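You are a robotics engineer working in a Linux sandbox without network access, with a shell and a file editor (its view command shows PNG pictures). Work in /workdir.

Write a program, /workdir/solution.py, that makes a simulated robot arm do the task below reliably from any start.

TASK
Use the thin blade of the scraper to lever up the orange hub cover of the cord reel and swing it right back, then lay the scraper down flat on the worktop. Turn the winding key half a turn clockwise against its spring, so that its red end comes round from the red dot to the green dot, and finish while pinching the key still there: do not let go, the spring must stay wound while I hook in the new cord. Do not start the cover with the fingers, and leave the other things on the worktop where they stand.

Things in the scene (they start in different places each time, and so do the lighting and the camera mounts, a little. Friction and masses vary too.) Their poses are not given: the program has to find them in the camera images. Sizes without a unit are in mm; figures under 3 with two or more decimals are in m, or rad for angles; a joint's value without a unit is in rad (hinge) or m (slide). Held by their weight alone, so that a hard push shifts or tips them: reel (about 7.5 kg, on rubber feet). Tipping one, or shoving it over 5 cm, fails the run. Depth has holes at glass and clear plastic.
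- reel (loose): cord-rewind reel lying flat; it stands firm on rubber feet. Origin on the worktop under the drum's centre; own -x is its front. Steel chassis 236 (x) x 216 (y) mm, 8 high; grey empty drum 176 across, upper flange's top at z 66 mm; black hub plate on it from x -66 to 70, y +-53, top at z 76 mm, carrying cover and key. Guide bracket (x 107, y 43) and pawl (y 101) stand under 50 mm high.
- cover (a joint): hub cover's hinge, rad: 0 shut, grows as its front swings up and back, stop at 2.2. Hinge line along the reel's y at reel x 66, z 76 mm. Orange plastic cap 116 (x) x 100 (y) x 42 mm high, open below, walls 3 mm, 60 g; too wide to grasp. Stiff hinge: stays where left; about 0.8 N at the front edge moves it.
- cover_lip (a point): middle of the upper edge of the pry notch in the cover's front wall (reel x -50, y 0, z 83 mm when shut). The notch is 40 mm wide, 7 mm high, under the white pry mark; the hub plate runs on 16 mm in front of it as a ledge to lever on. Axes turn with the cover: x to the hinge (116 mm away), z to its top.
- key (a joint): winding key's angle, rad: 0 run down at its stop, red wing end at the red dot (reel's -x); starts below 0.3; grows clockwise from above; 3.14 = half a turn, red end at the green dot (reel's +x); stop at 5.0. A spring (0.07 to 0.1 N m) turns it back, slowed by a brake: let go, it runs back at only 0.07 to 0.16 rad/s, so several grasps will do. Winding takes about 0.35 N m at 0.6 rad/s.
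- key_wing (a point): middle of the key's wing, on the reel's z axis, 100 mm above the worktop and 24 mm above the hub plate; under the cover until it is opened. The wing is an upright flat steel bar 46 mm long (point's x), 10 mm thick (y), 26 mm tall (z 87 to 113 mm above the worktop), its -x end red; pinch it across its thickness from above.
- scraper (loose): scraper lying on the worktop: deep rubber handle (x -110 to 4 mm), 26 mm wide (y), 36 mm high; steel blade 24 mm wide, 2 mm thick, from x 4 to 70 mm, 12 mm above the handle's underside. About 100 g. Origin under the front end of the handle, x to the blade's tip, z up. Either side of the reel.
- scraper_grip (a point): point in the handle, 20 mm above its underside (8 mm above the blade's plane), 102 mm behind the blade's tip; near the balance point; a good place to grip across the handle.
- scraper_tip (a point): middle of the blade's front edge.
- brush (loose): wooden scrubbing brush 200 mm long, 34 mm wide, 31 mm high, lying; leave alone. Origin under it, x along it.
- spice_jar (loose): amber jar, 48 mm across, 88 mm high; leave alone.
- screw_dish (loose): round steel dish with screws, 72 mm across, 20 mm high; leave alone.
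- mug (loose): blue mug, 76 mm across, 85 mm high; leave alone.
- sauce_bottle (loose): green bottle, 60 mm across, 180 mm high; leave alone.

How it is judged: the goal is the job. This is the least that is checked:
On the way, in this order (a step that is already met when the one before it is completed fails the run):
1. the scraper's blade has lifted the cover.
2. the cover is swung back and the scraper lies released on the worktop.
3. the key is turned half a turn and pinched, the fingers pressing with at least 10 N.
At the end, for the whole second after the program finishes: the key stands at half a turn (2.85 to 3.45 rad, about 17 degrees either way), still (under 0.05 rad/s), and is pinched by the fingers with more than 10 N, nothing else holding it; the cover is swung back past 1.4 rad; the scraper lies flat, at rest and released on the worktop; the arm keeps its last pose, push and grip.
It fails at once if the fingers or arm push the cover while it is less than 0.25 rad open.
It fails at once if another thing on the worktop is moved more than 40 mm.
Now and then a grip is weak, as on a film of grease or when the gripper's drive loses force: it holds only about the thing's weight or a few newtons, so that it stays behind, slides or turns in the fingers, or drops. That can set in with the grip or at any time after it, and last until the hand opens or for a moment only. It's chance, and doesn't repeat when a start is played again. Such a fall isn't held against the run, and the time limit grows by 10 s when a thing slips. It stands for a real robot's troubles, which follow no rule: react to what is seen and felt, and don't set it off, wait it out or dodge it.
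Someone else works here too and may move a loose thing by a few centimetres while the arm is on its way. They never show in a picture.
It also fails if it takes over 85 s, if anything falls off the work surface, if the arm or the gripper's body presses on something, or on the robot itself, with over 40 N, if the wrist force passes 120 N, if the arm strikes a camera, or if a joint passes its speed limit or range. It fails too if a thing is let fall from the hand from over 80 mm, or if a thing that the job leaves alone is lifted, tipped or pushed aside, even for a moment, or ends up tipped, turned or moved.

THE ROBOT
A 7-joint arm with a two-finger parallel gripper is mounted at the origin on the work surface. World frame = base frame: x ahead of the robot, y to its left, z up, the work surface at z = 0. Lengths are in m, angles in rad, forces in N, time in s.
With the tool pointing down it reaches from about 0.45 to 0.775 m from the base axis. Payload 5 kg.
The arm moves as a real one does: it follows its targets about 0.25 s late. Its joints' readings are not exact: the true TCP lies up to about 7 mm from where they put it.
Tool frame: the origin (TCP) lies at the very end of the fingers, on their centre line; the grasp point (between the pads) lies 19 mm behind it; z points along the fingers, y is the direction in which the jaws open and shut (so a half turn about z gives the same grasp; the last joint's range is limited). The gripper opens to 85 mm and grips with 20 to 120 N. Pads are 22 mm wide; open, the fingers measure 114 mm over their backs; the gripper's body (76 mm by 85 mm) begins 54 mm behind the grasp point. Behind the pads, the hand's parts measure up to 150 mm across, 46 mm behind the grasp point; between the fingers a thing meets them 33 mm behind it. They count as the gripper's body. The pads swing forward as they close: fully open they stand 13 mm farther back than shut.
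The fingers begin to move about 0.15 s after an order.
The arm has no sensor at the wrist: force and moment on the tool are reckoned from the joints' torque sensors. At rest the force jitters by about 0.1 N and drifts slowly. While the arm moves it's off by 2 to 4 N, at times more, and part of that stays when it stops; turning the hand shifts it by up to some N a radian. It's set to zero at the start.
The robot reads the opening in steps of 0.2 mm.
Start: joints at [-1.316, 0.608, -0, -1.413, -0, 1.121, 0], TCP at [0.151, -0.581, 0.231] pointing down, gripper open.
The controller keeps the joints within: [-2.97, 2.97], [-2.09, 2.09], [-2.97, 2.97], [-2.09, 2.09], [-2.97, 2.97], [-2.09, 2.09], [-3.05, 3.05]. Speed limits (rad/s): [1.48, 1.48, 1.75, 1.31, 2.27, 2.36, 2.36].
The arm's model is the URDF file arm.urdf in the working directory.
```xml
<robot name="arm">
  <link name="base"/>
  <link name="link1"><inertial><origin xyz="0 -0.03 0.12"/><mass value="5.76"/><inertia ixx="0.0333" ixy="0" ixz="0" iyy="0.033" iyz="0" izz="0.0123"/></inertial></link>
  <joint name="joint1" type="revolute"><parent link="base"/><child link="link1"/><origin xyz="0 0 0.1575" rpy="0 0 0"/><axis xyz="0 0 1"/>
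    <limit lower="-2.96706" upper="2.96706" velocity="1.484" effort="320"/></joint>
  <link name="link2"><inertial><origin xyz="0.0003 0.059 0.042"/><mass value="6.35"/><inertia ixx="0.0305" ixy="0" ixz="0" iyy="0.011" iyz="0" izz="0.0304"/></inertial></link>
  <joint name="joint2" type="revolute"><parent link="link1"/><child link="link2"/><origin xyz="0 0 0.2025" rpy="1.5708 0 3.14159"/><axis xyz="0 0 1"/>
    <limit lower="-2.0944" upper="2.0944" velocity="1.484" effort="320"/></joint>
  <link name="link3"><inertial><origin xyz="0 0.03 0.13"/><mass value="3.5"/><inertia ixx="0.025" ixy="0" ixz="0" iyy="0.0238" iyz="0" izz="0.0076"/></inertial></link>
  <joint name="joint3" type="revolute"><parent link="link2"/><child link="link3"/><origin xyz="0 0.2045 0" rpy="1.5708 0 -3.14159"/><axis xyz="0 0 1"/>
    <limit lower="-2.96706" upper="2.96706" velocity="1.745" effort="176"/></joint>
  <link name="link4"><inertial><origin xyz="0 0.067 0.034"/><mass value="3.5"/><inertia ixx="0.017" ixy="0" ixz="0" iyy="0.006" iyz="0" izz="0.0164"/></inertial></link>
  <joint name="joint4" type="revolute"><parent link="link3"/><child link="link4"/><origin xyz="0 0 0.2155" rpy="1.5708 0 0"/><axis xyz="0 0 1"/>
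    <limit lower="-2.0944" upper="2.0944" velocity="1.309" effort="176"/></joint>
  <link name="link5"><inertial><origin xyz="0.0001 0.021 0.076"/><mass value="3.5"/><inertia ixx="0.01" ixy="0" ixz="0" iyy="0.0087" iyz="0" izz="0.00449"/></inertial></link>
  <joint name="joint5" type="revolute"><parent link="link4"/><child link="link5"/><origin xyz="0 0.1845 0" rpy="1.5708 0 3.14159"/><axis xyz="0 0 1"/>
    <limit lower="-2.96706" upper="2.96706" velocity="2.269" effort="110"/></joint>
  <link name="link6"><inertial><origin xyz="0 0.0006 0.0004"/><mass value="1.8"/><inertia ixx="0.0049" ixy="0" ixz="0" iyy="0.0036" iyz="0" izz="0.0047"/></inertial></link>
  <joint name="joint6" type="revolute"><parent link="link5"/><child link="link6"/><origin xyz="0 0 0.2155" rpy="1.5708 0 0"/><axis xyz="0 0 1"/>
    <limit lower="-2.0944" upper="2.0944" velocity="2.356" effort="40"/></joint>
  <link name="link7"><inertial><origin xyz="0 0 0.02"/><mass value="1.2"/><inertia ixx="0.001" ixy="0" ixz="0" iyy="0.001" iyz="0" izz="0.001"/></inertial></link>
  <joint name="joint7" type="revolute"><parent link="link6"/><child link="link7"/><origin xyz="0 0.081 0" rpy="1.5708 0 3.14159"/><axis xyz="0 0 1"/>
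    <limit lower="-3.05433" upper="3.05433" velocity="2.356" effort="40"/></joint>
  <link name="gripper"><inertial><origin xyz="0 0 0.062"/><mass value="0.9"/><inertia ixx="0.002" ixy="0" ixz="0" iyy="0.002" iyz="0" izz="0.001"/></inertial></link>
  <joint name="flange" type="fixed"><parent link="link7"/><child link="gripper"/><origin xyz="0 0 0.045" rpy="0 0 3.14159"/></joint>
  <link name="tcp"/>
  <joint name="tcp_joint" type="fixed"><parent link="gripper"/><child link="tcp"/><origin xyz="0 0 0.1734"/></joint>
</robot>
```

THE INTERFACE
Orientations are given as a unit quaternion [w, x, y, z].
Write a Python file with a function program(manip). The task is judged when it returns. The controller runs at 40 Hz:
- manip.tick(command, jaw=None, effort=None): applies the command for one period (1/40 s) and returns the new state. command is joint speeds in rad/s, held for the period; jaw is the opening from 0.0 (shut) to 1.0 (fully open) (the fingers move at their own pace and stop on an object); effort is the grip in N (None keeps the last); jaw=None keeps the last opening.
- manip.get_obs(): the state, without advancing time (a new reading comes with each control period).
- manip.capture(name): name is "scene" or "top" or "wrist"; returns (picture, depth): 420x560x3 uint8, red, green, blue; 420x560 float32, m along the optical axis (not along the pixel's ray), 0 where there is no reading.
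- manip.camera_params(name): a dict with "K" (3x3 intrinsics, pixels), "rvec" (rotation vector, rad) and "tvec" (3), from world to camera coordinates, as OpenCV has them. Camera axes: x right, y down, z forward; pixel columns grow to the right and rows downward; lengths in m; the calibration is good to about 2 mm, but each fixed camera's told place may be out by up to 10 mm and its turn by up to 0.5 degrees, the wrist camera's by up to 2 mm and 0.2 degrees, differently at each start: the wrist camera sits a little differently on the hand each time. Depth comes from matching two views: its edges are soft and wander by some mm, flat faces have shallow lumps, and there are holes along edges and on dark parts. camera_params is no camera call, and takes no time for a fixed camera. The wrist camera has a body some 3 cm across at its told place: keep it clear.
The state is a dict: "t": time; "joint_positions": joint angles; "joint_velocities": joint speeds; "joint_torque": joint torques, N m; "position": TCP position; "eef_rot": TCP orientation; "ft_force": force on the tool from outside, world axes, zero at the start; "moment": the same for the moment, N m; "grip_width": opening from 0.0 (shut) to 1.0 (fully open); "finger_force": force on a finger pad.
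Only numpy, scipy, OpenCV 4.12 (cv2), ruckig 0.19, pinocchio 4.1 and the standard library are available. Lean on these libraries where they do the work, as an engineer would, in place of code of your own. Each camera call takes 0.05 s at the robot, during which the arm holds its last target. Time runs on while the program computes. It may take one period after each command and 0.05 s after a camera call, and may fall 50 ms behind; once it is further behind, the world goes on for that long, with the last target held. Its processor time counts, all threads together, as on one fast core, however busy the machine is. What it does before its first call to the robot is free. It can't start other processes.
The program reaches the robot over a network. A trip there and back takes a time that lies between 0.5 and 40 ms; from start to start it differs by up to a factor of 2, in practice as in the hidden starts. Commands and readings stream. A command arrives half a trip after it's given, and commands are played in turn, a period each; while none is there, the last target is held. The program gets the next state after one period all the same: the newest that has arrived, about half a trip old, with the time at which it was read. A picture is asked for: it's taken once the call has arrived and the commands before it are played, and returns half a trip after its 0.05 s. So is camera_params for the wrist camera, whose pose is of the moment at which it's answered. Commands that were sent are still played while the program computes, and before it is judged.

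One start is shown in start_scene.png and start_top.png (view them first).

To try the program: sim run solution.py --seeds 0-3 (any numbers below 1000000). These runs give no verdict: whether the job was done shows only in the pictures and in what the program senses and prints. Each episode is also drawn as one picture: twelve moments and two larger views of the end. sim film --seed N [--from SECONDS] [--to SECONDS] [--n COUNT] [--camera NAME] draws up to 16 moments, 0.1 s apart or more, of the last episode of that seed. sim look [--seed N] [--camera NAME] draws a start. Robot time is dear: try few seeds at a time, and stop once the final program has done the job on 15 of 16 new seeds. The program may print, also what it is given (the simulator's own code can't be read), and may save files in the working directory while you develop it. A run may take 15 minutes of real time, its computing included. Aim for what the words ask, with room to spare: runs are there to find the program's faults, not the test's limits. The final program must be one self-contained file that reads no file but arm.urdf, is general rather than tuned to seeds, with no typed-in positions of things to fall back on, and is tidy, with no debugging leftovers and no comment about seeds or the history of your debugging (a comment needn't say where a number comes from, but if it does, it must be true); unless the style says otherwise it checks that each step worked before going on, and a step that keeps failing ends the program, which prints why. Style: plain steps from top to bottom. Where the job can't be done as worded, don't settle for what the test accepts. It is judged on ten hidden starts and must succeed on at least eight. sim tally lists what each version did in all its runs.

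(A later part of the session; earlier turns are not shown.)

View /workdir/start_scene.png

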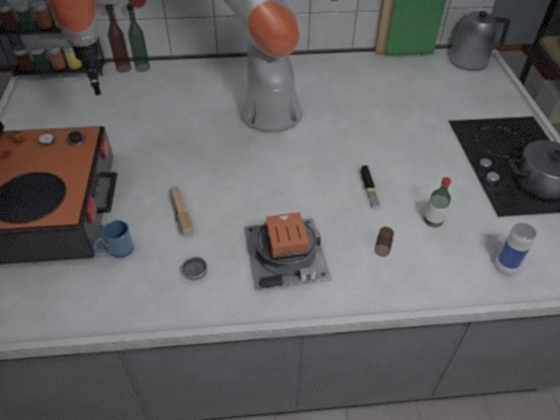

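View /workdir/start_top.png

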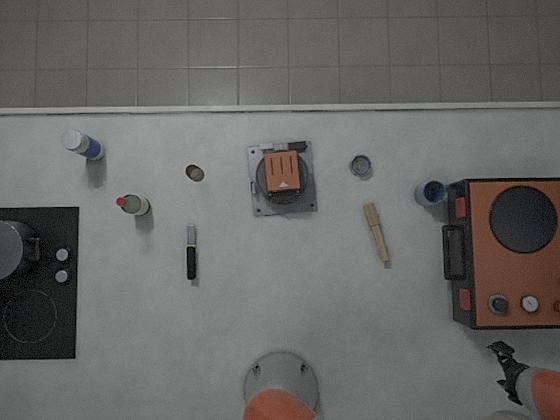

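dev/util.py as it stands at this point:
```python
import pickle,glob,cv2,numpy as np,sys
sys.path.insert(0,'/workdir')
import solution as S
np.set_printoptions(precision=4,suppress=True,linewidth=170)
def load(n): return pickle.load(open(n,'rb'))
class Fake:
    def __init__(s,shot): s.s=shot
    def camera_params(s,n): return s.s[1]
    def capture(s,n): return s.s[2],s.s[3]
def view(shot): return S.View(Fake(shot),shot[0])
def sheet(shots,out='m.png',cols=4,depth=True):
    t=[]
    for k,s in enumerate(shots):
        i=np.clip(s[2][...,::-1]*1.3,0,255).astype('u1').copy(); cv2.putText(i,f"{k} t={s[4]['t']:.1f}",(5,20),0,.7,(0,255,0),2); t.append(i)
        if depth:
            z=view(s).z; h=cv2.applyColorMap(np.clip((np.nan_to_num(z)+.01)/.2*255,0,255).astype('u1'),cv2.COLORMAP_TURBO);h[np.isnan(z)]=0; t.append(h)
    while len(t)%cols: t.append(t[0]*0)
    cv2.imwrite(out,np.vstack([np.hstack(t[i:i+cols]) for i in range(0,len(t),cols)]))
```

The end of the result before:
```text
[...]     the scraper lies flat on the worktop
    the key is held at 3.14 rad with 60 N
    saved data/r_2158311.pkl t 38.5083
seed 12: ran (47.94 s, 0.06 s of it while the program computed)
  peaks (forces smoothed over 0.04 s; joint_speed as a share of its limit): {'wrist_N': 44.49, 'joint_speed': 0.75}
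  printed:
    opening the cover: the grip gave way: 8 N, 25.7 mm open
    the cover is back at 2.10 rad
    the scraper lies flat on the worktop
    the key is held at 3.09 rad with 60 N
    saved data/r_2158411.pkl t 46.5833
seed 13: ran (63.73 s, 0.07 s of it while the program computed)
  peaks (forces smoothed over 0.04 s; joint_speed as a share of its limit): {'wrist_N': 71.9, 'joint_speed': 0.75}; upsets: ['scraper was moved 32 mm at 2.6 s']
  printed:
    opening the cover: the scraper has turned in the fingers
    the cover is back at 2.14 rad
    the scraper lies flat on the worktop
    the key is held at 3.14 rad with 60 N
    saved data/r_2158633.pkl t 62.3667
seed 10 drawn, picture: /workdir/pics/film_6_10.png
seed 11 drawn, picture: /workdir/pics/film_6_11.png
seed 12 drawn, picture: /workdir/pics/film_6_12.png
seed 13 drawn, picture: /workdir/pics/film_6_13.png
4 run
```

```bash
cd /workdir; cat > dev/tr.py <<'E'
import sys;sys.path.insert(0,'dev')
from util import *
shots,log=load(sys.argv[1]); a,b,n=map(float,sys.argv[2:5])
for c,j,o in [l for l in log if a<=l[2]['t']<=b][::int(n)]: print(round(o['t'],2),o['position'].round(3),o['ft_force'].round(1),round(o['grip_width']*85,1),round(o['finger_force'],1))
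f=np.array([np.linalg.norm(o['ft_force']) for _,_,o in log]); print('peak',f.max(),log[f.argmax()][2]['t'])
sheet([s for s in shots if a<=s[4]['t']<=b],cols=4,depth=False)
E
python dev/tr.py data/r_2158411.pkl 5.5 10 3; python dev/tr.py data/r_2158633.pkl 5 32 6
```

View /workdir/m.png

View /workdir/pics/film_6_13.png

```text
5.51 [0.51  0.366 0.074] [-1.3 -0.3 -0.5] 55.1 0.0
5.58 [0.511 0.366 0.069] [-1.1 -0.4 -0.7] 55.1 0.0
5.66 [0.512 0.366 0.065] [-0.9 -0.2 -0.6] 55.1 0.0
5.73 [0.512 0.365 0.062] [-1.1 -0.  -0.4] 55.1 0.0
5.81 [0.513 0.365 0.059] [-1.4 -0.3  0.2] 55.1 0.0
5.88 [0.513 0.365 0.055] [-1.2 -0.7  0.5] 55.1 0.0
5.96 [0.513 0.365 0.05 ] [-0.7 -0.   0.9] 55.1 0.0
6.03 [0.513 0.365 0.044] [-0.3  0.4  0.7] 55.1 0.0
6.11 [0.513 0.365 0.036] [0.9 0.1 0.9] 55.1 0.0
6.18 [0.513 0.365 0.029] [-0.8  0.2  1. ] 55.1 0.0
6.26 [0.513 0.365 0.023] [-0.9 -0.6 -0.1] 55.1 0.0
6.33 [0.513 0.365 0.018] [-0.6 -1.  -0.6] 55.1 0.0
6.41 [0.513 0.365 0.015] [ 0.2 -1.  -0.3] 55.1 0.0
6.48 [0.513 0.365 0.013] [ 0.3 -1.  -0.1] 55.1 0.0
6.56 [0.513 0.365 0.012] [-0.2 -1.5  0. ] 55.1 0.0
6.63 [0.513 0.365 0.011] [ 0.1 -1.5  0.2] 55.1 0.0
6.71 [0.513 0.365 0.011] [ 0.  -1.5  0.4] 55.1 0.0
6.78 [0.513 0.365 0.01 ] [ 0.1 -1.4  0.6] 55.1 0.0
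6.86 [0.513 0.365 0.01 ] [ 0.2 -1.4  0.5] 55.1 0.0
6.93 [0.513 0.365 0.01 ] [ 0.3 -1.3  0.4] 49.2 0.0
7.01 [0.513 0.365 0.01 ] [ 0.4 -1.3  0.5] 38.1 0.0
7.08 [0.513 0.365 0.01 ] [-0.4 -2.3  1. ] 26.9 0.3
7.16 [0.513 0.365 0.01 ] [-1.8 -2.5  9.4] 24.4 78.4
7.23 [0.513 0.365 0.01 ] [-1.8 -2.5  9.6] 24.4 78.4
7.31 [0.513 0.365 0.01 ] [-0.7 -2.   6.7] 24.4 79.2
7.38 [0.513 0.365 0.01 ] [ 0.1 -1.4 -0.6] 25.6 18.0
7.46 [0.513 0.365 0.011] [-0.1 -1.6 -1.4] 25.4 24.1
7.53 [0.513 0.365 0.013] [-0.2 -1.6 -0.8] 25.4 24.1
7.61 [0.513 0.365 0.015] [ 0.1 -1.5 -0.6] 25.4 24.1
7.68 [0.513 0.365 0.016] [-0.  -1.8 -0.9] 25.4 24.1
7.76 [0.513 0.365 0.016] [-0.1 -1.7 -0.8] 25.4 24.1
7.83 [0.513 0.365 0.015] [-0.1 -1.8 -0.7] 25.4 24.1
7.91 [0.513 0.365 0.013] [ 0.1 -1.9 -0.7] 25.4 24.1
7.98 [0.513 0.365 0.012] [-0.1 -1.9 -0.6] 25.4 24.1
8.06 [0.513 0.365 0.011] [-0.1 -1.9 -0.1] 25.4 24.1
8.13 [0.513 0.365 0.011] [-0.  -1.7 -0.4] 25.4 24.1
8.21 [0.513 0.365 0.01 ] [-1.  -2.6  4.2] 25.4 24.7
8.28 [0.513 0.365 0.01 ] [-2.8 -3.5  8.7] 25.4 25.3
8.36 [0.513 0.365 0.01 ] [-3.7 -4.1 11.1] 25.4 25.6
8.43 [0.513 0.365 0.01 ] [ 0.1 -1.9  1. ] 34.9 0.0
8.51 [0.513 0.365 0.01 ] [ 0.3 -1.7  0.9] 46.0 0.0
8.58 [0.513 0.365 0.01 ] [ 0.2 -1.8  0.9] 54.8 0.0
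8.66 [0.513 0.365 0.01 ] [ 0.1 -1.7  0.9] 55.1 0.0
8.73 [0.513 0.365 0.01 ] [ 0.2 -1.7  0.8] 55.1 0.0
8.81 [0.513 0.365 0.01 ] [ 0.2 -1.7  0.8] 55.1 0.0
8.88 [0.513 0.365 0.01 ] [ 0.2 -1.8  0.8] 55.1 0.0
8.96 [0.513 0.365 0.01 ] [ 0.2 -1.7  0.5] 55.1 0.0
9.03 [0.513 0.365 0.011] [ 0.  -1.5 -0. ] 55.1 0.0
9.11 [0.513 0.365 0.014] [ 0.2 -1.4 -0.1] 55.1 0.0
9.18 [0.513 0.365 0.021] [ 0.5 -1.8 -0.4] 55.1 0.0
9.26 [0.513 0.365 0.032] [ 0.1 -2.1 -0.6] 55.1 0.0
9.33 [0.513 0.365 0.046] [-0.5 -1.6 -0.2] 55.1 0.0
9.41 [0.514 0.365 0.064] [-1.5 -0.9 -1. ] 55.1 0.0
9.48 [0.514 0.366 0.084] [-1.2 -1.8 -0.7] 55.1 0.0
9.56 [0.514 0.366 0.105] [-0.8 -0.9  0.1] 55.1 0.0
9.63 [0.514 0.366 0.126] [-0.7 -1.   0.5] 55.1 0.0
9.71 [0.514 0.366 0.146] [-1.6 -0.   1.1] 55.1 0.0
9.78 [0.514 0.366 0.163] [-2.  -0.9  1.3] 55.1 0.0
9.86 [0.514 0.366 0.177] [-1.4 -0.8  1.5] 55.1 0.0
9.93 [0.514 0.366 0.186] [-1.5 -0.6  1.2] 55.1 0.0
peak 45.38918027240681 32.3
5.01 [0.487 0.353 0.112] [ 1.9 -0.   1. ] 55.1 0.0
5.16 [0.488 0.352 0.111] [ 1.8 -0.   1.6] 55.1 0.0
5.31 [0.489 0.352 0.104] [0.8 0.  2.5] 55.1 0.0
5.46 [0.493 0.351 0.087] [ 1.1 -0.4  0.6] 55.1 0.0
5.61 [0.495 0.349 0.072] [ 1.9 -0.8  0.5] 55.1 0.0
5.76 [0.497 0.349 0.065] [ 2.5 -0.3  0.8] 55.1 0.0
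5.91 [0.497 0.348 0.058] [1.3 0.4 1.8] 55.1 0.0
6.06 [0.498 0.348 0.047] [1.9 0.1 1.5] 55.1 0.0
6.21 [0.498 0.348 0.033] [1.1 1.5 1.9] 55.1 0.0
6.36 [0.498 0.348 0.021] [1.4 0.8 1.2] 55.1 0.0
6.51 [0.498 0.348 0.015] [2.1 0.4 1.4] 55.1 0.0
6.66 [0.498 0.348 0.012] [2.  0.3 1.4] 55.1 0.0
6.81 [0.498 0.348 0.012] [1.6 0.2 1.2] 55.1 0.0
6.96 [0.498 0.348 0.011] [1.6 0.3 1.2] 52.6 0.0
7.11 [0.498 0.348 0.011] [1.9 0.2 1.4] 30.6 0.0
7.26 [0.498 0.348 0.012] [-1.3 -1.5 12.5] 24.4 78.3
7.41 [0.498 0.348 0.012] [-0.7 -1.2  9.7] 24.4 78.2
7.56 [0.497 0.348 0.014] [ 1.9 -0.3 -1.4] 24.4 78.4
7.71 [0.497 0.348 0.029] [ 1.7  0.3 -2.5] 24.4 78.5
7.86 [0.498 0.348 0.059] [ 0.8  0.2 -1.9] 24.4 78.5
8.01 [0.498 0.349 0.095] [ 1.2 -0.5 -0.6] 24.4 78.5
8.16 [0.498 0.349 0.121] [ 1. -1.  1.] 24.4 78.5
8.31 [0.498 0.348 0.133] [ 1.7  0.8 -0.1] 24.4 78.5
8.46 [0.499 0.343 0.138] [ 2.5  2.1 -0.3] 24.4 78.5
8.61 [0.503 0.323 0.14 ] [ 1.4  1.8 -1. ] 24.4 78.4
8.76 [0.51  0.289 0.141] [ 0.7 -1.1  0.1] 24.4 78.4
8.91 [0.518 0.248 0.142] [ 1.1  0.3 -0.1] 24.4 78.4
9.06 [0.527 0.205 0.143] [ 2.7  0.4 -1. ] 24.4 78.4
9.21 [0.535 0.162 0.144] [ 1.3 -1.  -2.1] 24.4 78.4
9.36 [0.542 0.126 0.144] [ 1.7 -2.7 -2.2] 24.4 78.4
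9.51 [0.545 0.105 0.145] [ 1.6 -1.8 -1.2] 24.4 78.4
9.66 [0.546 0.097 0.145] [ 2.4 -1.1 -0.8] 24.4 78.4
9.81 [0.547 0.094 0.145] [ 2.4 -1.1 -0.4] 24.4 78.4
9.96 [0.547 0.093 0.145] [ 2.6 -0.8 -0.2] 24.4 78.5
10.16 [0.547 0.093 0.145] [ 2.6 -0.8 -0.3] 24.4 78.5
10.31 [0.547 0.092 0.144] [ 2.6 -0.5  0.2] 24.4 78.5
10.46 [0.545 0.091 0.138] [ 2.4 -0.2  1.2] 24.4 78.4
10.61 [0.542 0.089 0.124] [ 2.4 -2.1 -0.1] 24.4 78.4
10.76 [0.538 0.086 0.109] [ 2.4 -1.1 -2.1] 24.4 78.4
10.91 [0.536 0.085 0.101] [ 3.4 -0.3 -1.4] 24.4 78.5
11.06 [0.535 0.085 0.098] [ 3.1  0.  -0.9] 24.4 78.5
11.21 [0.535 0.084 0.097] [ 2.8 -0.  -0.9] 24.4 78.5
11.41 [0.535 0.084 0.096] [ 2.8  0.1 -0.8] 24.4 78.5
11.56 [0.535 0.084 0.096] [ 2.6 -0.  -0.7] 24.4 78.5
11.71 [0.535 0.084 0.094] [ 2.2 -0.3 -0.5] 24.4 78.5
11.86 [0.536 0.084 0.09 ] [ 2.6 -0.9 -0.5] 24.4 78.5
12.01 [0.537 0.084 0.085] [ 2.7 -1.  -1.1] 24.4 78.5
12.16 [0.538 0.084 0.082] [ 2.4 -1.2 -1.4] 24.4 78.5
12.31 [0.538 0.084 0.08 ] [ 2.2 -0.8 -1. ] 24.4 78.5
12.46 [0.538 0.084 0.08 ] [ 2.1 -0.5 -1. ] 24.4 78.5
12.61 [0.539 0.084 0.079] [ 2.1 -0.8 -1.2] 24.4 78.5
12.76 [0.541 0.083 0.079] [ 1.7 -0.6 -1.4] 24.4 78.5
12.91 [0.545 0.083 0.079] [ 1.4 -1.1 -0.2] 24.4 78.5
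13.06 [0.55  0.082 0.079] [ 1.2 -0.9  0.6] 24.4 78.5
13.21 [0.554 0.081 0.079] [ 1.1 -1.2  0.2] 24.4 78.5
13.36 [0.557 0.08  0.079] [ 1.6 -1.7  0.2] 24.4 78.5
13.51 [0.558 0.08  0.08 ] [ 1.5 -1.6  0.2] 24.4 78.5
13.66 [0.559 0.08  0.081] [ 1.6 -1.5  0.5] 24.4 78.4
13.81 [0.56  0.08  0.082] [ 1.9 -0.7 -0.6] 24.4 78.5
13.96 [0.561 0.079 0.085] [ 0.1 -0.9 -1.9] 24.4 78.5
14.11 [0.564 0.079 0.092] [ 0.7 -1.3 -1.7] 24.4 78.5
14.26 [0.567 0.078 0.101] [ 1.5 -1.8 -2. ] 24.4 78.5
14.41 [0.57  0.078 0.108] [ 2.5 -0.7 -2.5] 24.4 78.5
14.56 [0.571 0.078 0.111] [ 3.1 -0.6 -3.7] 24.4 78.5
14.71 [0.572 0.078 0.112] [ 3.  -1.  -4.2] 24.4 78.5
14.91 [0.572 0.078 0.113] [ 2.8 -0.9 -4.1] 24.4 78.5
15.06 [0.572 0.078 0.113] [ 2.1 -0.7 -4. ] 24.4 78.5
15.21 [0.574 0.078 0.116] [ 1.8 -0.1 -4.2] 24.4 78.5
15.36 [0.579 0.077 0.122] [ 1.6 -0.1 -3.4] 24.4 78.5
15.51 [0.587 0.075 0.13 ] [ 1.1  0.1 -2.8] 24.4 78.5
15.66 [0.597 0.073 0.14 ] [ 1.6 -2.9 -3. ] 24.2 81.2
15.81 [0.608 0.071 0.151] [ 2.2 -0.9 -1.7] 24.2 81.7
15.96 [0.62  0.069 0.16 ] [ 0.7  0.1 -2.3] 24.2 81.6
16.11 [0.633 0.067 0.168] [ 1.2 -1.3 -2.3] 24.2 81.6
16.26 [0.645 0.065 0.175] [ 0.7 -0.9 -2.2] 24.2 81.6
16.41 [0.654 0.063 0.18 ] [ 1.4 -1.2 -1.3] 24.2 81.6
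16.56 [0.658 0.062 0.182] [ 1.7 -1.  -1.3] 24.2 81.6
16.71 [0.659 0.062 0.182] [ 2.1 -0.7 -1.4] 24.2 81.6
16.86 [0.66  0.062 0.183] [ 1.9 -0.5 -1.4] 24.2 81.6
17.07 [0.66  0.062 0.183] [ 2.1 -0.7 -1.5] 24.2 81.6
17.22 [0.66  0.062 0.183] [ 2.7 -0.6 -1. ] 24.2 81.6
17.37 [0.656 0.063 0.183] [ 3.4 -0.3 -0.6] 24.2 81.6
17.52 [0.644 0.065 0.183] [ 3.5 -1.   0.2] 24.2 81.6
17.67 [0.625 0.069 0.183] [ 1.4 -0.8 -0.1] 24.2 81.6
17.82 [0.611 0.071 0.183] [ 0.9 -1.6 -0.7] 24.2 81.6
17.97 [0.605 0.072 0.183] [ 1.  -1.1 -0.1] 24.2 81.6
18.12 [0.602 0.072 0.184] [ 1.3 -1.1 -0.1] 24.2 81.6
18.27 [0.602 0.073 0.187] [ 1.1 -1.3 -0.4] 24.2 81.6
18.42 [0.601 0.073 0.189] [ 1.1 -1.4 -0.4] 24.2 81.6
18.57 [0.599 0.078 0.189] [ 1.3 -2.8 -0. ] 24.2 81.6
18.72 [0.592 0.097 0.185] [ 2.7 -3.5 -0.5] 24.2 81.5
18.87 [0.581 0.129 0.18 ] [ 2.5 -1.2  0.1] 24.2 81.5
19.02 [0.567 0.167 0.173] [ 3.  -2.4 -0.8] 24.2 81.6
19.17 [0.552 0.208 0.166] [ 2.2 -1.3 -1.1] 24.2 81.6
19.32 [0.537 0.249 0.158] [ 2.7 -1.  -0.5] 24.2 81.6
19.47 [0.521 0.289 0.151] [ 1.7  0.3 -0.6] 24.2 81.6
19.62 [0.509 0.321 0.145] [ 1.4  1.8 -0.6] 24.2 81.6
19.77 [0.502 0.338 0.142] [ 1.7  0.4 -1.2] 24.2 81.6
19.92 [0.499 0.345 0.141] [ 1.4 -0.8  0.2] 24.2 81.6
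20.07 [0.498 0.347 0.14 ] [ 1.7 -0.6 -0.2] 24.2 81.6
20.22 [0.498 0.348 0.14 ] [ 1.8 -1.  -0. ] 24.2 81.6
20.42 [0.498 0.348 0.14 ] [ 2. -1. -0.] 24.2 81.6
20.57 [0.497 0.348 0.139] [ 2.1 -1.1  0.3] 24.2 81.6
20.72 [0.497 0.349 0.131] [ 2.  -1.7  0.7] 24.2 81.6
20.87 [0.496 0.349 0.112] [ 2.2 -0.9  0.1] 24.2 81.6
21.02 [0.495 0.35  0.089] [ 1.6 -1.2 -1.3] 24.2 81.6
21.17 [0.494 0.35  0.072] [ 1.1 -0.7 -1.1] 24.2 81.6
21.32 [0.493 0.35  0.064] [ 1.9 -0.3 -0.1] 24.2 81.6
21.47 [0.493 0.35  0.06 ] [ 2.  -0.1  0.6] 24.2 81.6
21.62 [0.491 0.351 0.055] [ 2.2 -0.3  0.5] 24.2 81.6
21.77 [0.489 0.352 0.046] [ 1.8 -0.7  0.7] 24.2 81.6
21.92 [0.486 0.353 0.036] [ 2.4 -0.6  0.6] 24.2 81.6
22.07 [0.483 0.354 0.025] [ 2.6 -0.5  0. ] 24.2 81.6
22.22 [0.481 0.355 0.017] [ 3.4 -0.6  0.3] 24.2 81.6
22.37 [0.48  0.356 0.014] [-9.1 -4.9 46.9] 24.2 87.5
22.52 [0.48  0.356 0.014] [-13.3  -6.7  68.5] 24.2 90.0
22.67 [0.48  0.357 0.013] [-5.5 -1.4 39.5] 24.2 87.4
22.82 [0.48  0.357 0.012] [-1.5  1.5 26.4] 24.2 86.2
22.97 [0.48  0.357 0.012] [-2.   1.3 27.5] 24.2 86.3
23.12 [0.48  0.357 0.012] [-2.   1.3 27.8] 24.2 86.3
23.27 [0.479 0.356 0.011] [ 3.2 -0.2  2.1] 44.9 0.0
23.42 [0.479 0.356 0.011] [ 3.1 -0.1  2. ] 55.1 0.0
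23.57 [0.479 0.356 0.011] [ 3.2 -0.   1.9] 55.1 0.0
23.72 [0.479 0.356 0.011] [ 3.1 -0.1  1.7] 55.1 0.0
23.87 [0.479 0.356 0.016] [ 2.6 -0.6  0.2] 55.1 0.0
24.02 [0.479 0.356 0.033] [ 1.5 -1.2 -2.1] 55.1 0.0
24.17 [0.48  0.356 0.066] [ 0.1  0.  -2.7] 55.1 0.0
24.32 [0.48  0.357 0.106] [ 1.9 -1.1  0. ] 55.1 0.0
24.47 [0.48  0.357 0.147] [ 1.6 -1.4  1. ] 55.1 0.0
24.62 [0.48  0.357 0.177] [ 2.  -0.4  0.2] 55.1 0.0
24.77 [0.48  0.356 0.192] [ 0.6 -0.1 -0.4] 55.1 0.0
24.92 [0.484 0.354 0.197] [ 0.4 -0.  -1.4] 55.1 0.0
25.07 [0.491 0.351 0.199] [ 1.  -0.1 -0.6] 55.1 0.0
25.22 [0.495 0.349 0.2  ] [ 0.9 -0.5 -0.3] 55.1 0.0
25.37 [0.497 0.349 0.2  ] [ 0.9 -0.4 -0.1] 55.1 0.0
25.57 [0.497 0.348 0.2  ] [ 1.1 -0.5  0. ] 55.1 0.0
25.72 [0.497 0.348 0.199] [ 1.2 -0.4  0.8] 55.1 0.0
25.87 [0.495 0.349 0.192] [ 2.3 -0.4  2.7] 55.1 0.0
26.02 [0.488 0.353 0.172] [1.8 0.5 0.9] 55.1 0.0
26.17 [0.479 0.357 0.144] [ 1.7 -0.1 -1.1] 55.1 0.0
26.32 [0.472 0.36  0.124] [ 1.  -0.6  0. ] 55.1 0.0
26.47 [0.468 0.361 0.116] [1.3 0.  0.5] 55.1 0.0
26.62 [0.467 0.361 0.113] [ 1.3 -0.3  1.2] 55.1 0.0
26.77 [0.467 0.361 0.112] [ 0.9 -0.4  1.4] 55.1 0.0
26.97 [0.467 0.361 0.111] [ 1.  -0.1  1.3] 55.1 0.0
27.12 [0.467 0.361 0.11 ] [0.9 0.4 2.6] 55.1 0.0
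27.27 [0.47  0.36  0.099] [ 1.6 -0.7  1.7] 55.1 0.0
27.42 [0.473 0.359 0.081] [ 2.3 -0.3  0.4] 55.1 0.0
27.57 [0.476 0.358 0.069] [ 2.  -0.1  1. ] 55.1 0.0
27.72 [0.477 0.357 0.063] [2.  0.  2.6] 55.1 0.0
27.87 [0.477 0.357 0.055] [ 1.1 -0.   2.5] 55.1 0.0
28.02 [0.478 0.357 0.042] [ 1.7 -0.2  2. ] 55.1 0.0
28.17 [0.478 0.357 0.028] [ 0.9 -0.5  2.2] 55.1 0.0
28.32 [0.478 0.357 0.018] [ 1.2 -1.1  1.3] 55.1 0.0
28.47 [0.477 0.357 0.014] [ 0.4 -1.4  1.1] 55.1 0.0
28.62 [0.477 0.357 0.012] [ 0.5 -1.   1.5] 55.1 0.0
28.77 [0.477 0.357 0.011] [ 0.6 -1.3  1.7] 55.1 0.0
28.92 [0.477 0.357 0.011] [ 0.6 -1.3  1.6] 45.5 0.0
29.07 [0.477 0.357 0.011] [-7.2 -5.5 19.3] 24.4 78.1
29.22 [0.478 0.357 0.012] [-2.4 -3.  12.7] 24.4 78.3
29.37 [0.477 0.357 0.012] [ 0.9 -1.3 -0.2] 24.4 78.4
29.52 [0.477 0.357 0.017] [ 1.3 -1.2 -2.4] 24.4 78.5
29.67 [0.478 0.357 0.037] [ 2.  -1.3 -3.6] 24.4 78.5
29.82 [0.478 0.357 0.072] [ 1.8 -0.4 -1.7] 24.4 78.5
29.97 [0.479 0.358 0.113] [ 2.  -0.7 -0.2] 24.4 78.5
30.12 [0.479 0.358 0.156] [ 1.2 -0.3 -1.1] 24.4 78.5
30.27 [0.479 0.358 0.19 ] [ 2.1 -1.2 -0.1] 24.4 78.5
30.42 [0.478 0.357 0.209] [ 1.8 -0.6  0.4] 24.4 78.5
30.57 [0.478 0.354 0.216] [ 1.6  0.1 -0.8] 24.4 78.5
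30.72 [0.481 0.34  0.219] [ 0.7  0.5 -0.4] 24.4 78.5
30.87 [0.488 0.31  0.22 ] [ 1.8  1.3 -1. ] 24.4 78.5
31.02 [0.497 0.271 0.22 ] [ 1.3  0.2 -0.3] 24.4 78.5
31.17 [0.507 0.229 0.22 ] [ 2.2 -0.5 -0.5] 24.4 78.5
31.32 [0.516 0.186 0.22 ] [ 2.4 -1.4 -0.7] 24.4 78.4
31.47 [0.525 0.143 0.22 ] [ 1.5 -1.5 -0.5] 24.4 78.4
31.62 [0.532 0.111 0.22 ] [ 2.3 -2.9 -0.9] 24.4 78.5
31.77 [0.535 0.094 0.22 ] [ 3.5 -2.4 -0.9] 24.4 78.5
31.92 [0.536 0.087 0.22 ] [ 3.  -1.1  0.1] 24.4 78.5
peak 75.56351837988412 22.5917
Traceback (most recent call last):
  File "/workdir/dev/tr.py", line 6, in <module>
    sheet([s for s in shots if a<=s[4]['t']<=b],cols=4,depth=False)
    ~~~~~^^^^^^^^^^^^^^^^^^^^^^^^^^^^^^^^^^^^^^^^^^^^^^^^^^^^^^^^^^
  File "/workdir/dev/util.py", line 18, in sheet
    cv2.imwrite(out,np.vstack([np.hstack(t[i:i+cols]) for i in range(0,len(t),cols)]))
                    ~~~~~~~~~^^^^^^^^^^^^^^^^^^^^^^^^^^^^^^^^^^^^^^^^^^^^^^^^^^^^^^^^
ValueError: need at least one array to concatenate
```

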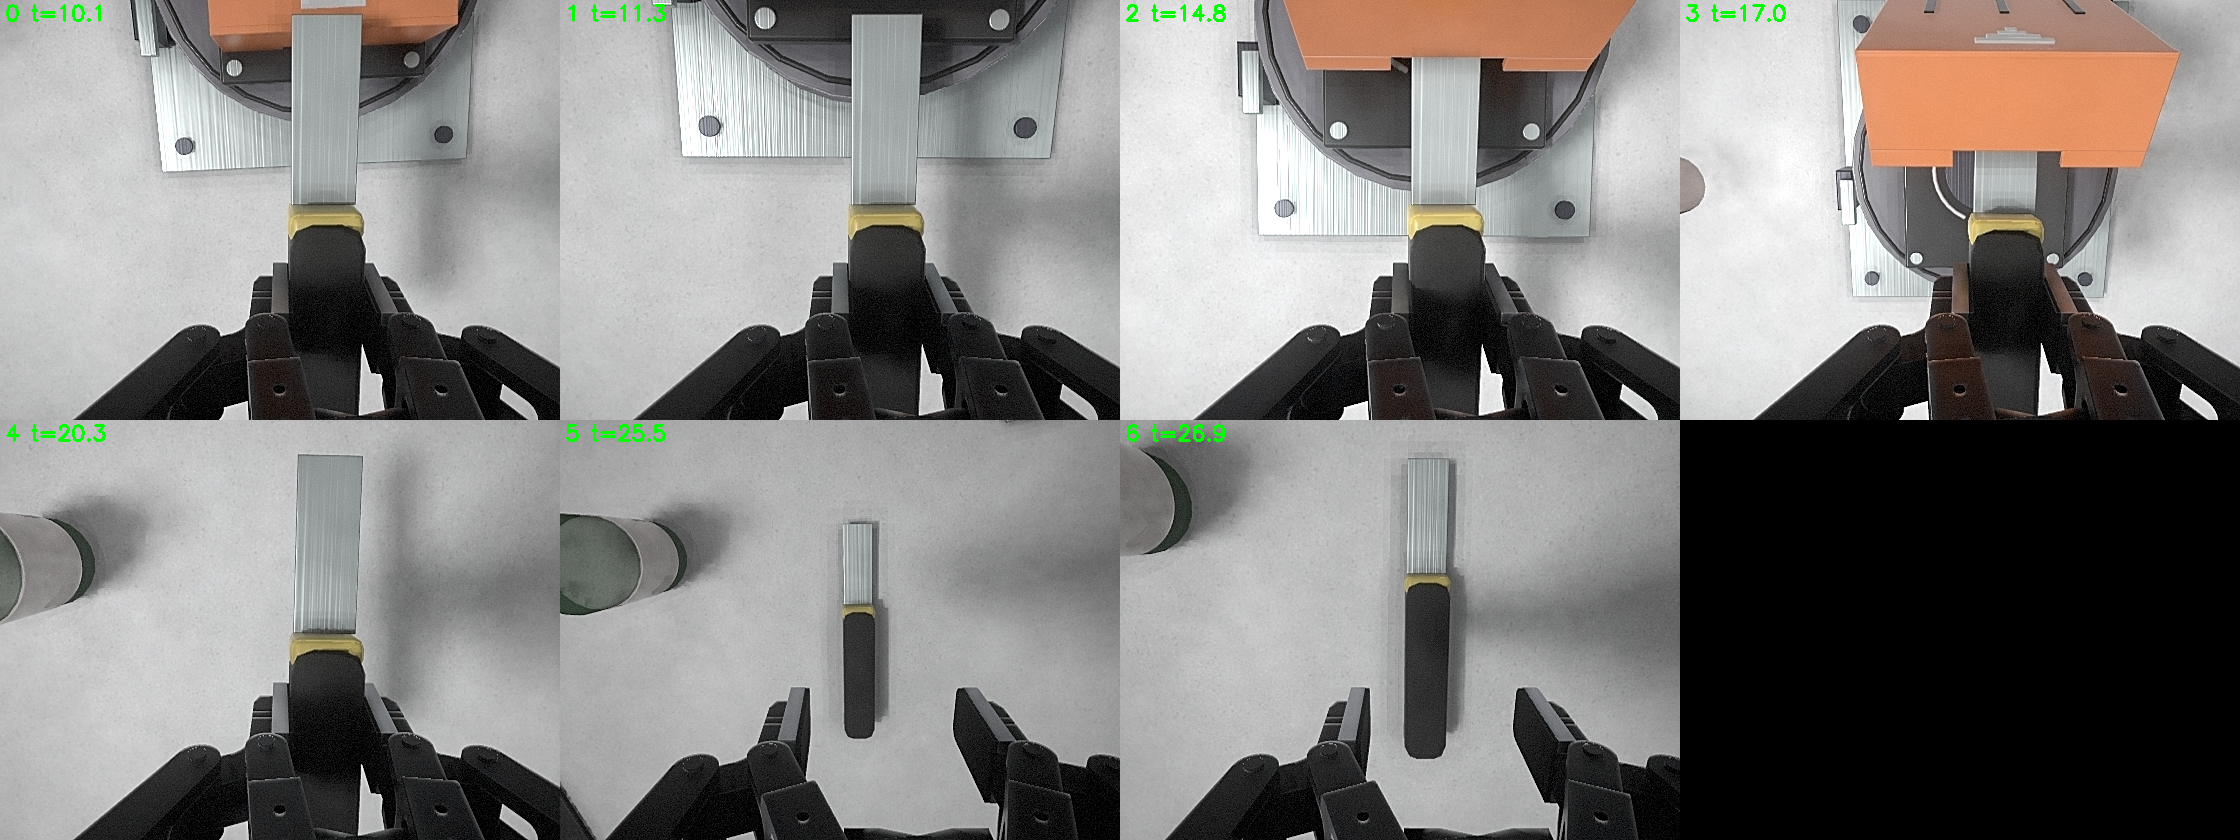

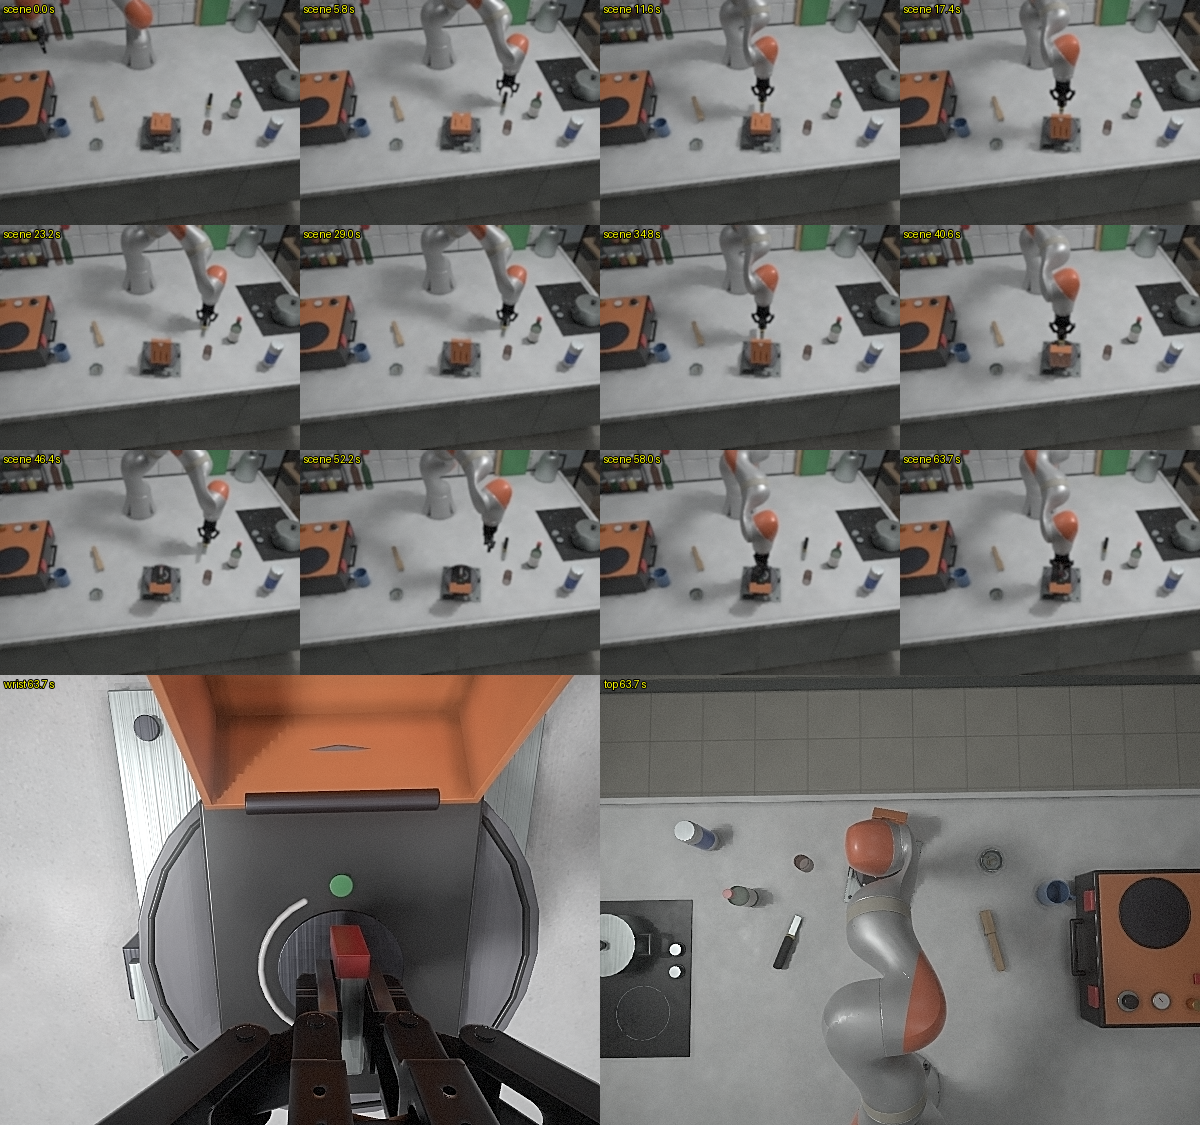

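```bash
cd /workdir; python dev/tr.py data/r_2158411.pkl 18 33.5 6; python dev/tr.py data/r_2158317.pkl 24 27 3 | grep -v Error
```

```text
18.02 [0.494 0.108 0.094] [-1.6 -1.  -0.6] 24.4 78.4
18.22 [0.494 0.108 0.094] [-1.9 -0.8 -0.6] 24.4 78.4
18.37 [0.494 0.108 0.094] [-1.8 -0.7 -0.6] 24.4 78.4
18.52 [0.494 0.108 0.092] [-2.2 -0.7 -0.6] 24.4 78.4
18.67 [0.495 0.108 0.089] [-1.4 -1.3 -0.6] 24.4 78.4
18.82 [0.496 0.108 0.084] [-0.7 -0.8 -0. ] 24.4 78.4
18.97 [0.497 0.108 0.08 ] [-0.6 -0.7  0.2] 24.4 78.4
19.12 [0.498 0.108 0.078] [-0.7 -0.7  0.2] 24.4 78.4
19.27 [0.498 0.108 0.078] [-0.6 -0.3  0.3] 24.4 78.4
19.42 [0.498 0.107 0.077] [-0.6 -0.2  0.3] 24.4 78.4
19.57 [0.5   0.107 0.077] [-1.2  0.  -0.1] 24.4 78.4
19.72 [0.504 0.106 0.077] [-0.7 -0.1 -0.4] 24.4 78.4
19.87 [0.509 0.105 0.077] [-0.7  0.3 -0.4] 24.4 78.4
20.02 [0.513 0.104 0.077] [-1.1  0.4 -0.8] 24.4 78.4
20.17 [0.516 0.103 0.077] [-0.9  0.4 -0.4] 24.4 78.4
20.32 [0.518 0.103 0.077] [-0.4  0.7 -0.9] 24.4 78.4
20.47 [0.518 0.102 0.079] [-0.4  0.6 -0.3] 24.4 78.4
20.62 [0.519 0.102 0.08 ] [-0.2  1.4 -2.1] 24.4 78.5
20.77 [0.52  0.101 0.082] [-0.9  1.2 -3.4] 24.4 78.5
20.92 [0.523 0.1   0.089] [-1.   0.5 -3.2] 24.4 78.5
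21.07 [0.526 0.1   0.098] [-1.6 -0.2 -3.1] 24.4 78.5
21.22 [0.529 0.1   0.105] [-0.5 -0.8 -2.8] 24.4 78.5
21.37 [0.53  0.099 0.109] [-0.3 -0.3 -2.6] 24.4 78.5
21.52 [0.531 0.099 0.11 ] [-0.6 -0.4 -2.7] 24.4 78.5
21.72 [0.531 0.099 0.111] [-0.6 -0.5 -2.7] 24.4 78.5
21.87 [0.531 0.099 0.111] [-1.  -0.4 -2.9] 24.4 78.5
22.02 [0.533 0.099 0.113] [-1.4  0.1 -2.8] 24.4 78.5
22.17 [0.537 0.098 0.118] [-1.1  0.5 -2.7] 24.4 78.5
22.32 [0.545 0.096 0.127] [-2.6  0.4 -3.5] 24.4 78.5
22.47 [0.554 0.093 0.137] [-1.  -0.5 -3.4] 24.4 79.4
22.62 [0.565 0.09  0.147] [-1.8 -1.2 -3.6] 24.2 81.7
22.77 [0.577 0.087 0.156] [-2.4 -0.8 -2. ] 24.4 81.8
22.92 [0.589 0.084 0.165] [-2.5 -1.1 -2.4] 24.2 81.7
23.07 [0.601 0.081 0.172] [-2.3 -1.  -1.7] 24.4 81.7
23.22 [0.611 0.079 0.177] [-2.5 -0.2 -1.9] 24.4 81.8
23.37 [0.615 0.078 0.179] [-2.6 -1.4 -1.4] 24.2 81.8
23.52 [0.617 0.077 0.18 ] [-2.4 -1.7 -1.8] 24.4 81.8
23.67 [0.618 0.077 0.181] [-2.1 -0.7 -1.9] 24.4 81.8
23.87 [0.618 0.077 0.181] [-1.8 -0.1 -2. ] 24.4 81.8
24.02 [0.618 0.077 0.181] [-2.3 -0.5 -2.3] 24.2 81.8
24.17 [0.619 0.077 0.181] [-2.7 -0.7 -2.6] 24.2 81.8
24.32 [0.624 0.076 0.181] [-2.3 -0.5 -1.7] 24.4 81.8
24.47 [0.633 0.073 0.181] [-1.8 -0.6 -0.9] 24.4 81.9
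24.62 [0.642 0.071 0.18 ] [-1.5  0.3 -0.5] 24.4 81.9
24.77 [0.653 0.068 0.177] [-1.4  0.3  0.3] 24.2 81.8
24.92 [0.663 0.066 0.174] [-1.3 -0.5 -0.5] 24.4 81.8
25.07 [0.672 0.063 0.17 ] [-1.2 -0.  -1.4] 24.4 81.8
25.22 [0.681 0.061 0.165] [-2.3 -0.3 -1. ] 24.4 81.8
25.37 [0.69  0.059 0.158] [-2.8 -0.4 -2.2] 24.4 81.8
25.52 [0.697 0.057 0.152] [-1.9 -0.1 -1.9] 24.4 81.8
25.67 [0.701 0.056 0.147] [-2.3  1.2 -1. ] 24.4 81.8
25.82 [0.703 0.055 0.145] [-2.6  1.2 -0.9] 24.4 81.8
25.97 [0.704 0.055 0.144] [-2.8  1.6 -0.7] 24.4 81.8
26.12 [0.704 0.055 0.144] [-2.6  1.5 -0.7] 24.4 81.8
26.32 [0.704 0.055 0.143] [-2.1  1.3 -0.5] 24.4 81.8
26.48 [0.701 0.056 0.144] [-0.9  0.9 -1.4] 24.4 81.8
26.62 [0.691 0.059 0.147] [-0.6  0.2 -0.1] 24.4 81.8
26.77 [0.674 0.063 0.152] [-1.6  0.6 -0.9] 24.4 81.8
26.93 [0.658 0.067 0.156] [-2.3  0.6 -0.4] 24.4 81.8
27.07 [0.65  0.069 0.158] [-1.9  1.1 -2. ] 24.4 81.8
27.23 [0.647 0.07  0.164] [-0.9  1.7 -2.6] 24.4 81.8
27.38 [0.647 0.07  0.176] [-0.5  1.  -1.9] 24.4 81.8
27.52 [0.646 0.07  0.185] [-0.7  0.4 -1.4] 24.4 81.8
27.68 [0.644 0.074 0.188] [-0.7 -1.1 -1. ] 24.4 81.8
27.82 [0.638 0.089 0.186] [-0.3 -0.8 -0.9] 24.4 81.9
27.98 [0.625 0.119 0.181] [-1.  -1.1 -0.9] 24.4 81.9
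28.12 [0.609 0.156 0.175] [-0.7 -1.4 -1.1] 24.4 81.9
28.27 [0.592 0.196 0.169] [-1.6 -0.9 -0.5] 24.4 81.9
28.43 [0.574 0.236 0.162] [-0.9 -0.9 -0.5] 24.4 81.9
28.57 [0.556 0.276 0.155] [ 0.2 -0.9 -0. ] 24.4 81.9
28.73 [0.538 0.315 0.149] [-0.7 -0.1 -1.1] 24.4 81.9
28.88 [0.525 0.344 0.144] [-1.5  1.7 -0.4] 24.4 81.9
29.02 [0.518 0.359 0.141] [-0.7  1.3 -0.7] 24.4 81.9
29.18 [0.515 0.364 0.14 ] [-0.8  0.5 -0.4] 24.4 81.9
29.32 [0.514 0.366 0.14 ] [-0.9  0.3 -0.6] 24.4 81.9
29.48 [0.514 0.366 0.14 ] [-1.2  0.4 -0.6] 24.4 81.9
29.68 [0.514 0.366 0.14 ] [-1.3  0.3 -0.5] 24.4 81.9
29.82 [0.514 0.367 0.137] [-1.1  0.3  0.3] 24.4 81.9
29.98 [0.513 0.367 0.126] [-0.4  0.   0.4] 24.4 81.9
30.12 [0.512 0.367 0.104] [-0.9 -0.4 -0.7] 24.4 81.9
30.27 [0.511 0.368 0.082] [-1.9  0.4 -3. ] 24.4 81.9
30.43 [0.51  0.368 0.068] [-1.7 -0.6 -2.5] 24.4 81.9
30.57 [0.509 0.368 0.063] [-1.9 -0.4 -1.7] 24.4 81.9
30.73 [0.509 0.368 0.059] [-2.   0.1 -0.7] 24.4 81.9
30.88 [0.507 0.369 0.052] [-2.   0.5 -0.9] 24.4 81.9
31.02 [0.504 0.37  0.043] [-1.7  1.  -1.4] 24.4 81.9
31.18 [0.501 0.371 0.032] [-1.2  0.5 -1.4] 24.4 81.9
31.32 [0.498 0.371 0.022] [-0.9 -0.4 -1.7] 24.4 81.9
31.48 [0.496 0.372 0.015] [-1.5  0.2 -1.1] 24.4 81.9
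31.62 [0.495 0.372 0.012] [-5.7 -1.7 15.9] 24.4 84.0
31.77 [0.495 0.373 0.011] [-9.5 -3.9 33.7] 24.4 86.2
31.93 [0.495 0.373 0.011] [-11.   -5.1  40.2] 24.4 86.9
32.08 [0.495 0.373 0.011] [-11.7  -5.5  42.5] 24.4 87.2
32.23 [0.495 0.373 0.011] [-11.9  -5.7  43.2] 24.4 87.3
32.38 [0.495 0.373 0.011] [-1.4 -0.9 -0.4] 26.8 0.0
32.52 [0.495 0.373 0.01 ] [-1.7 -0.4 -0.2] 48.6 0.0
32.67 [0.495 0.373 0.01 ] [-1.6 -0.4 -0.1] 55.1 0.0
32.83 [0.495 0.373 0.01 ] [-1.6 -0.4 -0.1] 55.1 0.0
32.98 [0.495 0.373 0.01 ] [-1.6 -0.4 -0.6] 55.1 0.0
33.12 [0.495 0.372 0.016] [-1.4 -1.3 -2.4] 55.1 0.0
33.27 [0.495 0.373 0.036] [-1.8 -0.9 -3.6] 55.1 0.0
33.42 [0.495 0.373 0.071] [-1.4 -0.   0.1] 55.1 0.0
peak 45.38918027240681 32.3
24.02 [0.472 0.357 0.112] [-0.5 -1.8  0.2] 24.4 78.5
24.09 [0.471 0.357 0.1  ] [ 0.5 -2.3 -0.7] 24.4 78.5
24.17 [0.471 0.356 0.089] [ 0.6 -2.  -2.2] 24.4 78.5
24.24 [0.47  0.356 0.079] [ 0.8 -1.8 -2.1] 24.4 78.5
24.32 [0.469 0.356 0.072] [ 1.  -2.5 -1.8] 24.4 78.5
24.39 [0.469 0.356 0.067] [ 0.6 -2.1 -1. ] 24.4 78.5
24.47 [0.469 0.356 0.064] [ 0.9 -1.8 -0.6] 24.4 78.5
24.54 [0.469 0.356 0.062] [ 0.9 -1.7 -0.5] 24.4 78.5
24.62 [0.468 0.356 0.06 ] [ 0.7 -1.8 -0.1] 24.4 78.5
24.69 [0.468 0.355 0.058] [ 0.9 -1.6  0.5] 24.4 78.5
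24.77 [0.467 0.355 0.055] [ 0.7 -1.3  0.8] 24.4 78.5
24.84 [0.466 0.355 0.051] [ 0.9 -1.2  0.4] 24.4 78.5
24.92 [0.465 0.354 0.046] [ 0.4 -1.3  0.1] 24.4 78.5
24.99 [0.463 0.354 0.041] [ 0.6 -1.6  0.3] 24.4 78.5
25.07 [0.462 0.354 0.036] [ 0.9 -1.4  0. ] 24.4 78.5
25.14 [0.46  0.353 0.03 ] [ 0.7 -0.7 -1.2] 24.4 78.5
25.22 [0.459 0.353 0.025] [ 0.5 -1.4 -1.5] 24.4 78.5
25.29 [0.457 0.352 0.02 ] [ 1.1 -2.  -2. ] 24.4 78.5
25.37 [0.456 0.352 0.017] [ 0.7 -2.2 -1.3] 24.4 78.5
25.44 [0.455 0.352 0.014] [ 0.5 -1.8 -1.6] 24.4 78.5
25.52 [0.455 0.351 0.012] [ 0.5 -1.5 -1.4] 24.4 78.5
25.59 [0.455 0.351 0.011] [ 1.1 -1.8 -1.6] 24.4 78.5
25.67 [0.454 0.351 0.011] [ 0.8 -1.7 -1.6] 24.4 78.5
25.74 [0.454 0.351 0.01 ] [ 0.6 -1.9 -1.7] 24.4 78.5
25.82 [0.454 0.351 0.01 ] [ 0.6 -1.7 -1.5] 24.4 78.5
25.89 [0.454 0.351 0.01 ] [ 0.2 -2.2  1.3] 24.4 78.8
25.97 [0.454 0.351 0.01 ] [ 0.4 -1.8 -0.6] 26.8 0.0
26.04 [0.454 0.351 0.01 ] [ 0.7 -1.6 -0.2] 37.7 0.0
26.12 [0.454 0.351 0.01 ] [ 0.7 -1.7 -0.5] 48.7 0.0
26.19 [0.454 0.351 0.01 ] [ 0.8 -1.7 -0.5] 54.9 0.0
26.27 [0.454 0.351 0.01 ] [ 0.7 -1.7 -0.4] 55.1 0.0
26.34 [0.454 0.351 0.01 ] [ 0.7 -1.7 -0.5] 55.1 0.0
26.42 [0.454 0.351 0.01 ] [ 0.8 -1.7 -0.5] 55.1 0.0
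26.49 [0.454 0.351 0.01 ] [ 0.8 -1.7 -0.5] 55.1 0.0
26.57 [0.454 0.351 0.01 ] [ 1.  -1.7 -0.9] 55.1 0.0
26.64 [0.454 0.351 0.012] [ 0.9 -1.5 -2. ] 55.1 0.0
26.72 [0.454 0.351 0.016] [ 0.5 -1.7 -3. ] 55.1 0.0
26.79 [0.454 0.351 0.024] [ 0.8 -1.4 -3.1] 55.1 0.0
26.87 [0.454 0.351 0.036] [-0.7 -1.6 -2.9] 55.1 0.0
26.94 [0.455 0.351 0.052] [-0.  -2.3 -1.9] 55.1 0.0
peak 19.478237155543173 7.25
Traceback (most recent call last):
  File "/workdir/dev/tr.py", line 6, in <module>
    sheet([s for s in shots if a<=s[4]['t']<=b],cols=4,depth=False)
    ~~~~~^^^^^^^^^^^^^^^^^^^^^^^^^^^^^^^^^^^^^^^^^^^^^^^^^^^^^^^^^^
  File "/workdir/dev/util.py", line 18, in sheet
    cv2.imwrite(out,np.vstack([np.hstack(t[i:i+cols]) for i in range(0,len(t),cols)]))
                    ~~~~~~~~~^^^^^^^^^^^^^^^^^^^^^^^^^^^^^^^^^^^^^^^^^^^^^^^^^^^^^^^^
ValueError: need at least one array to concatenate
```

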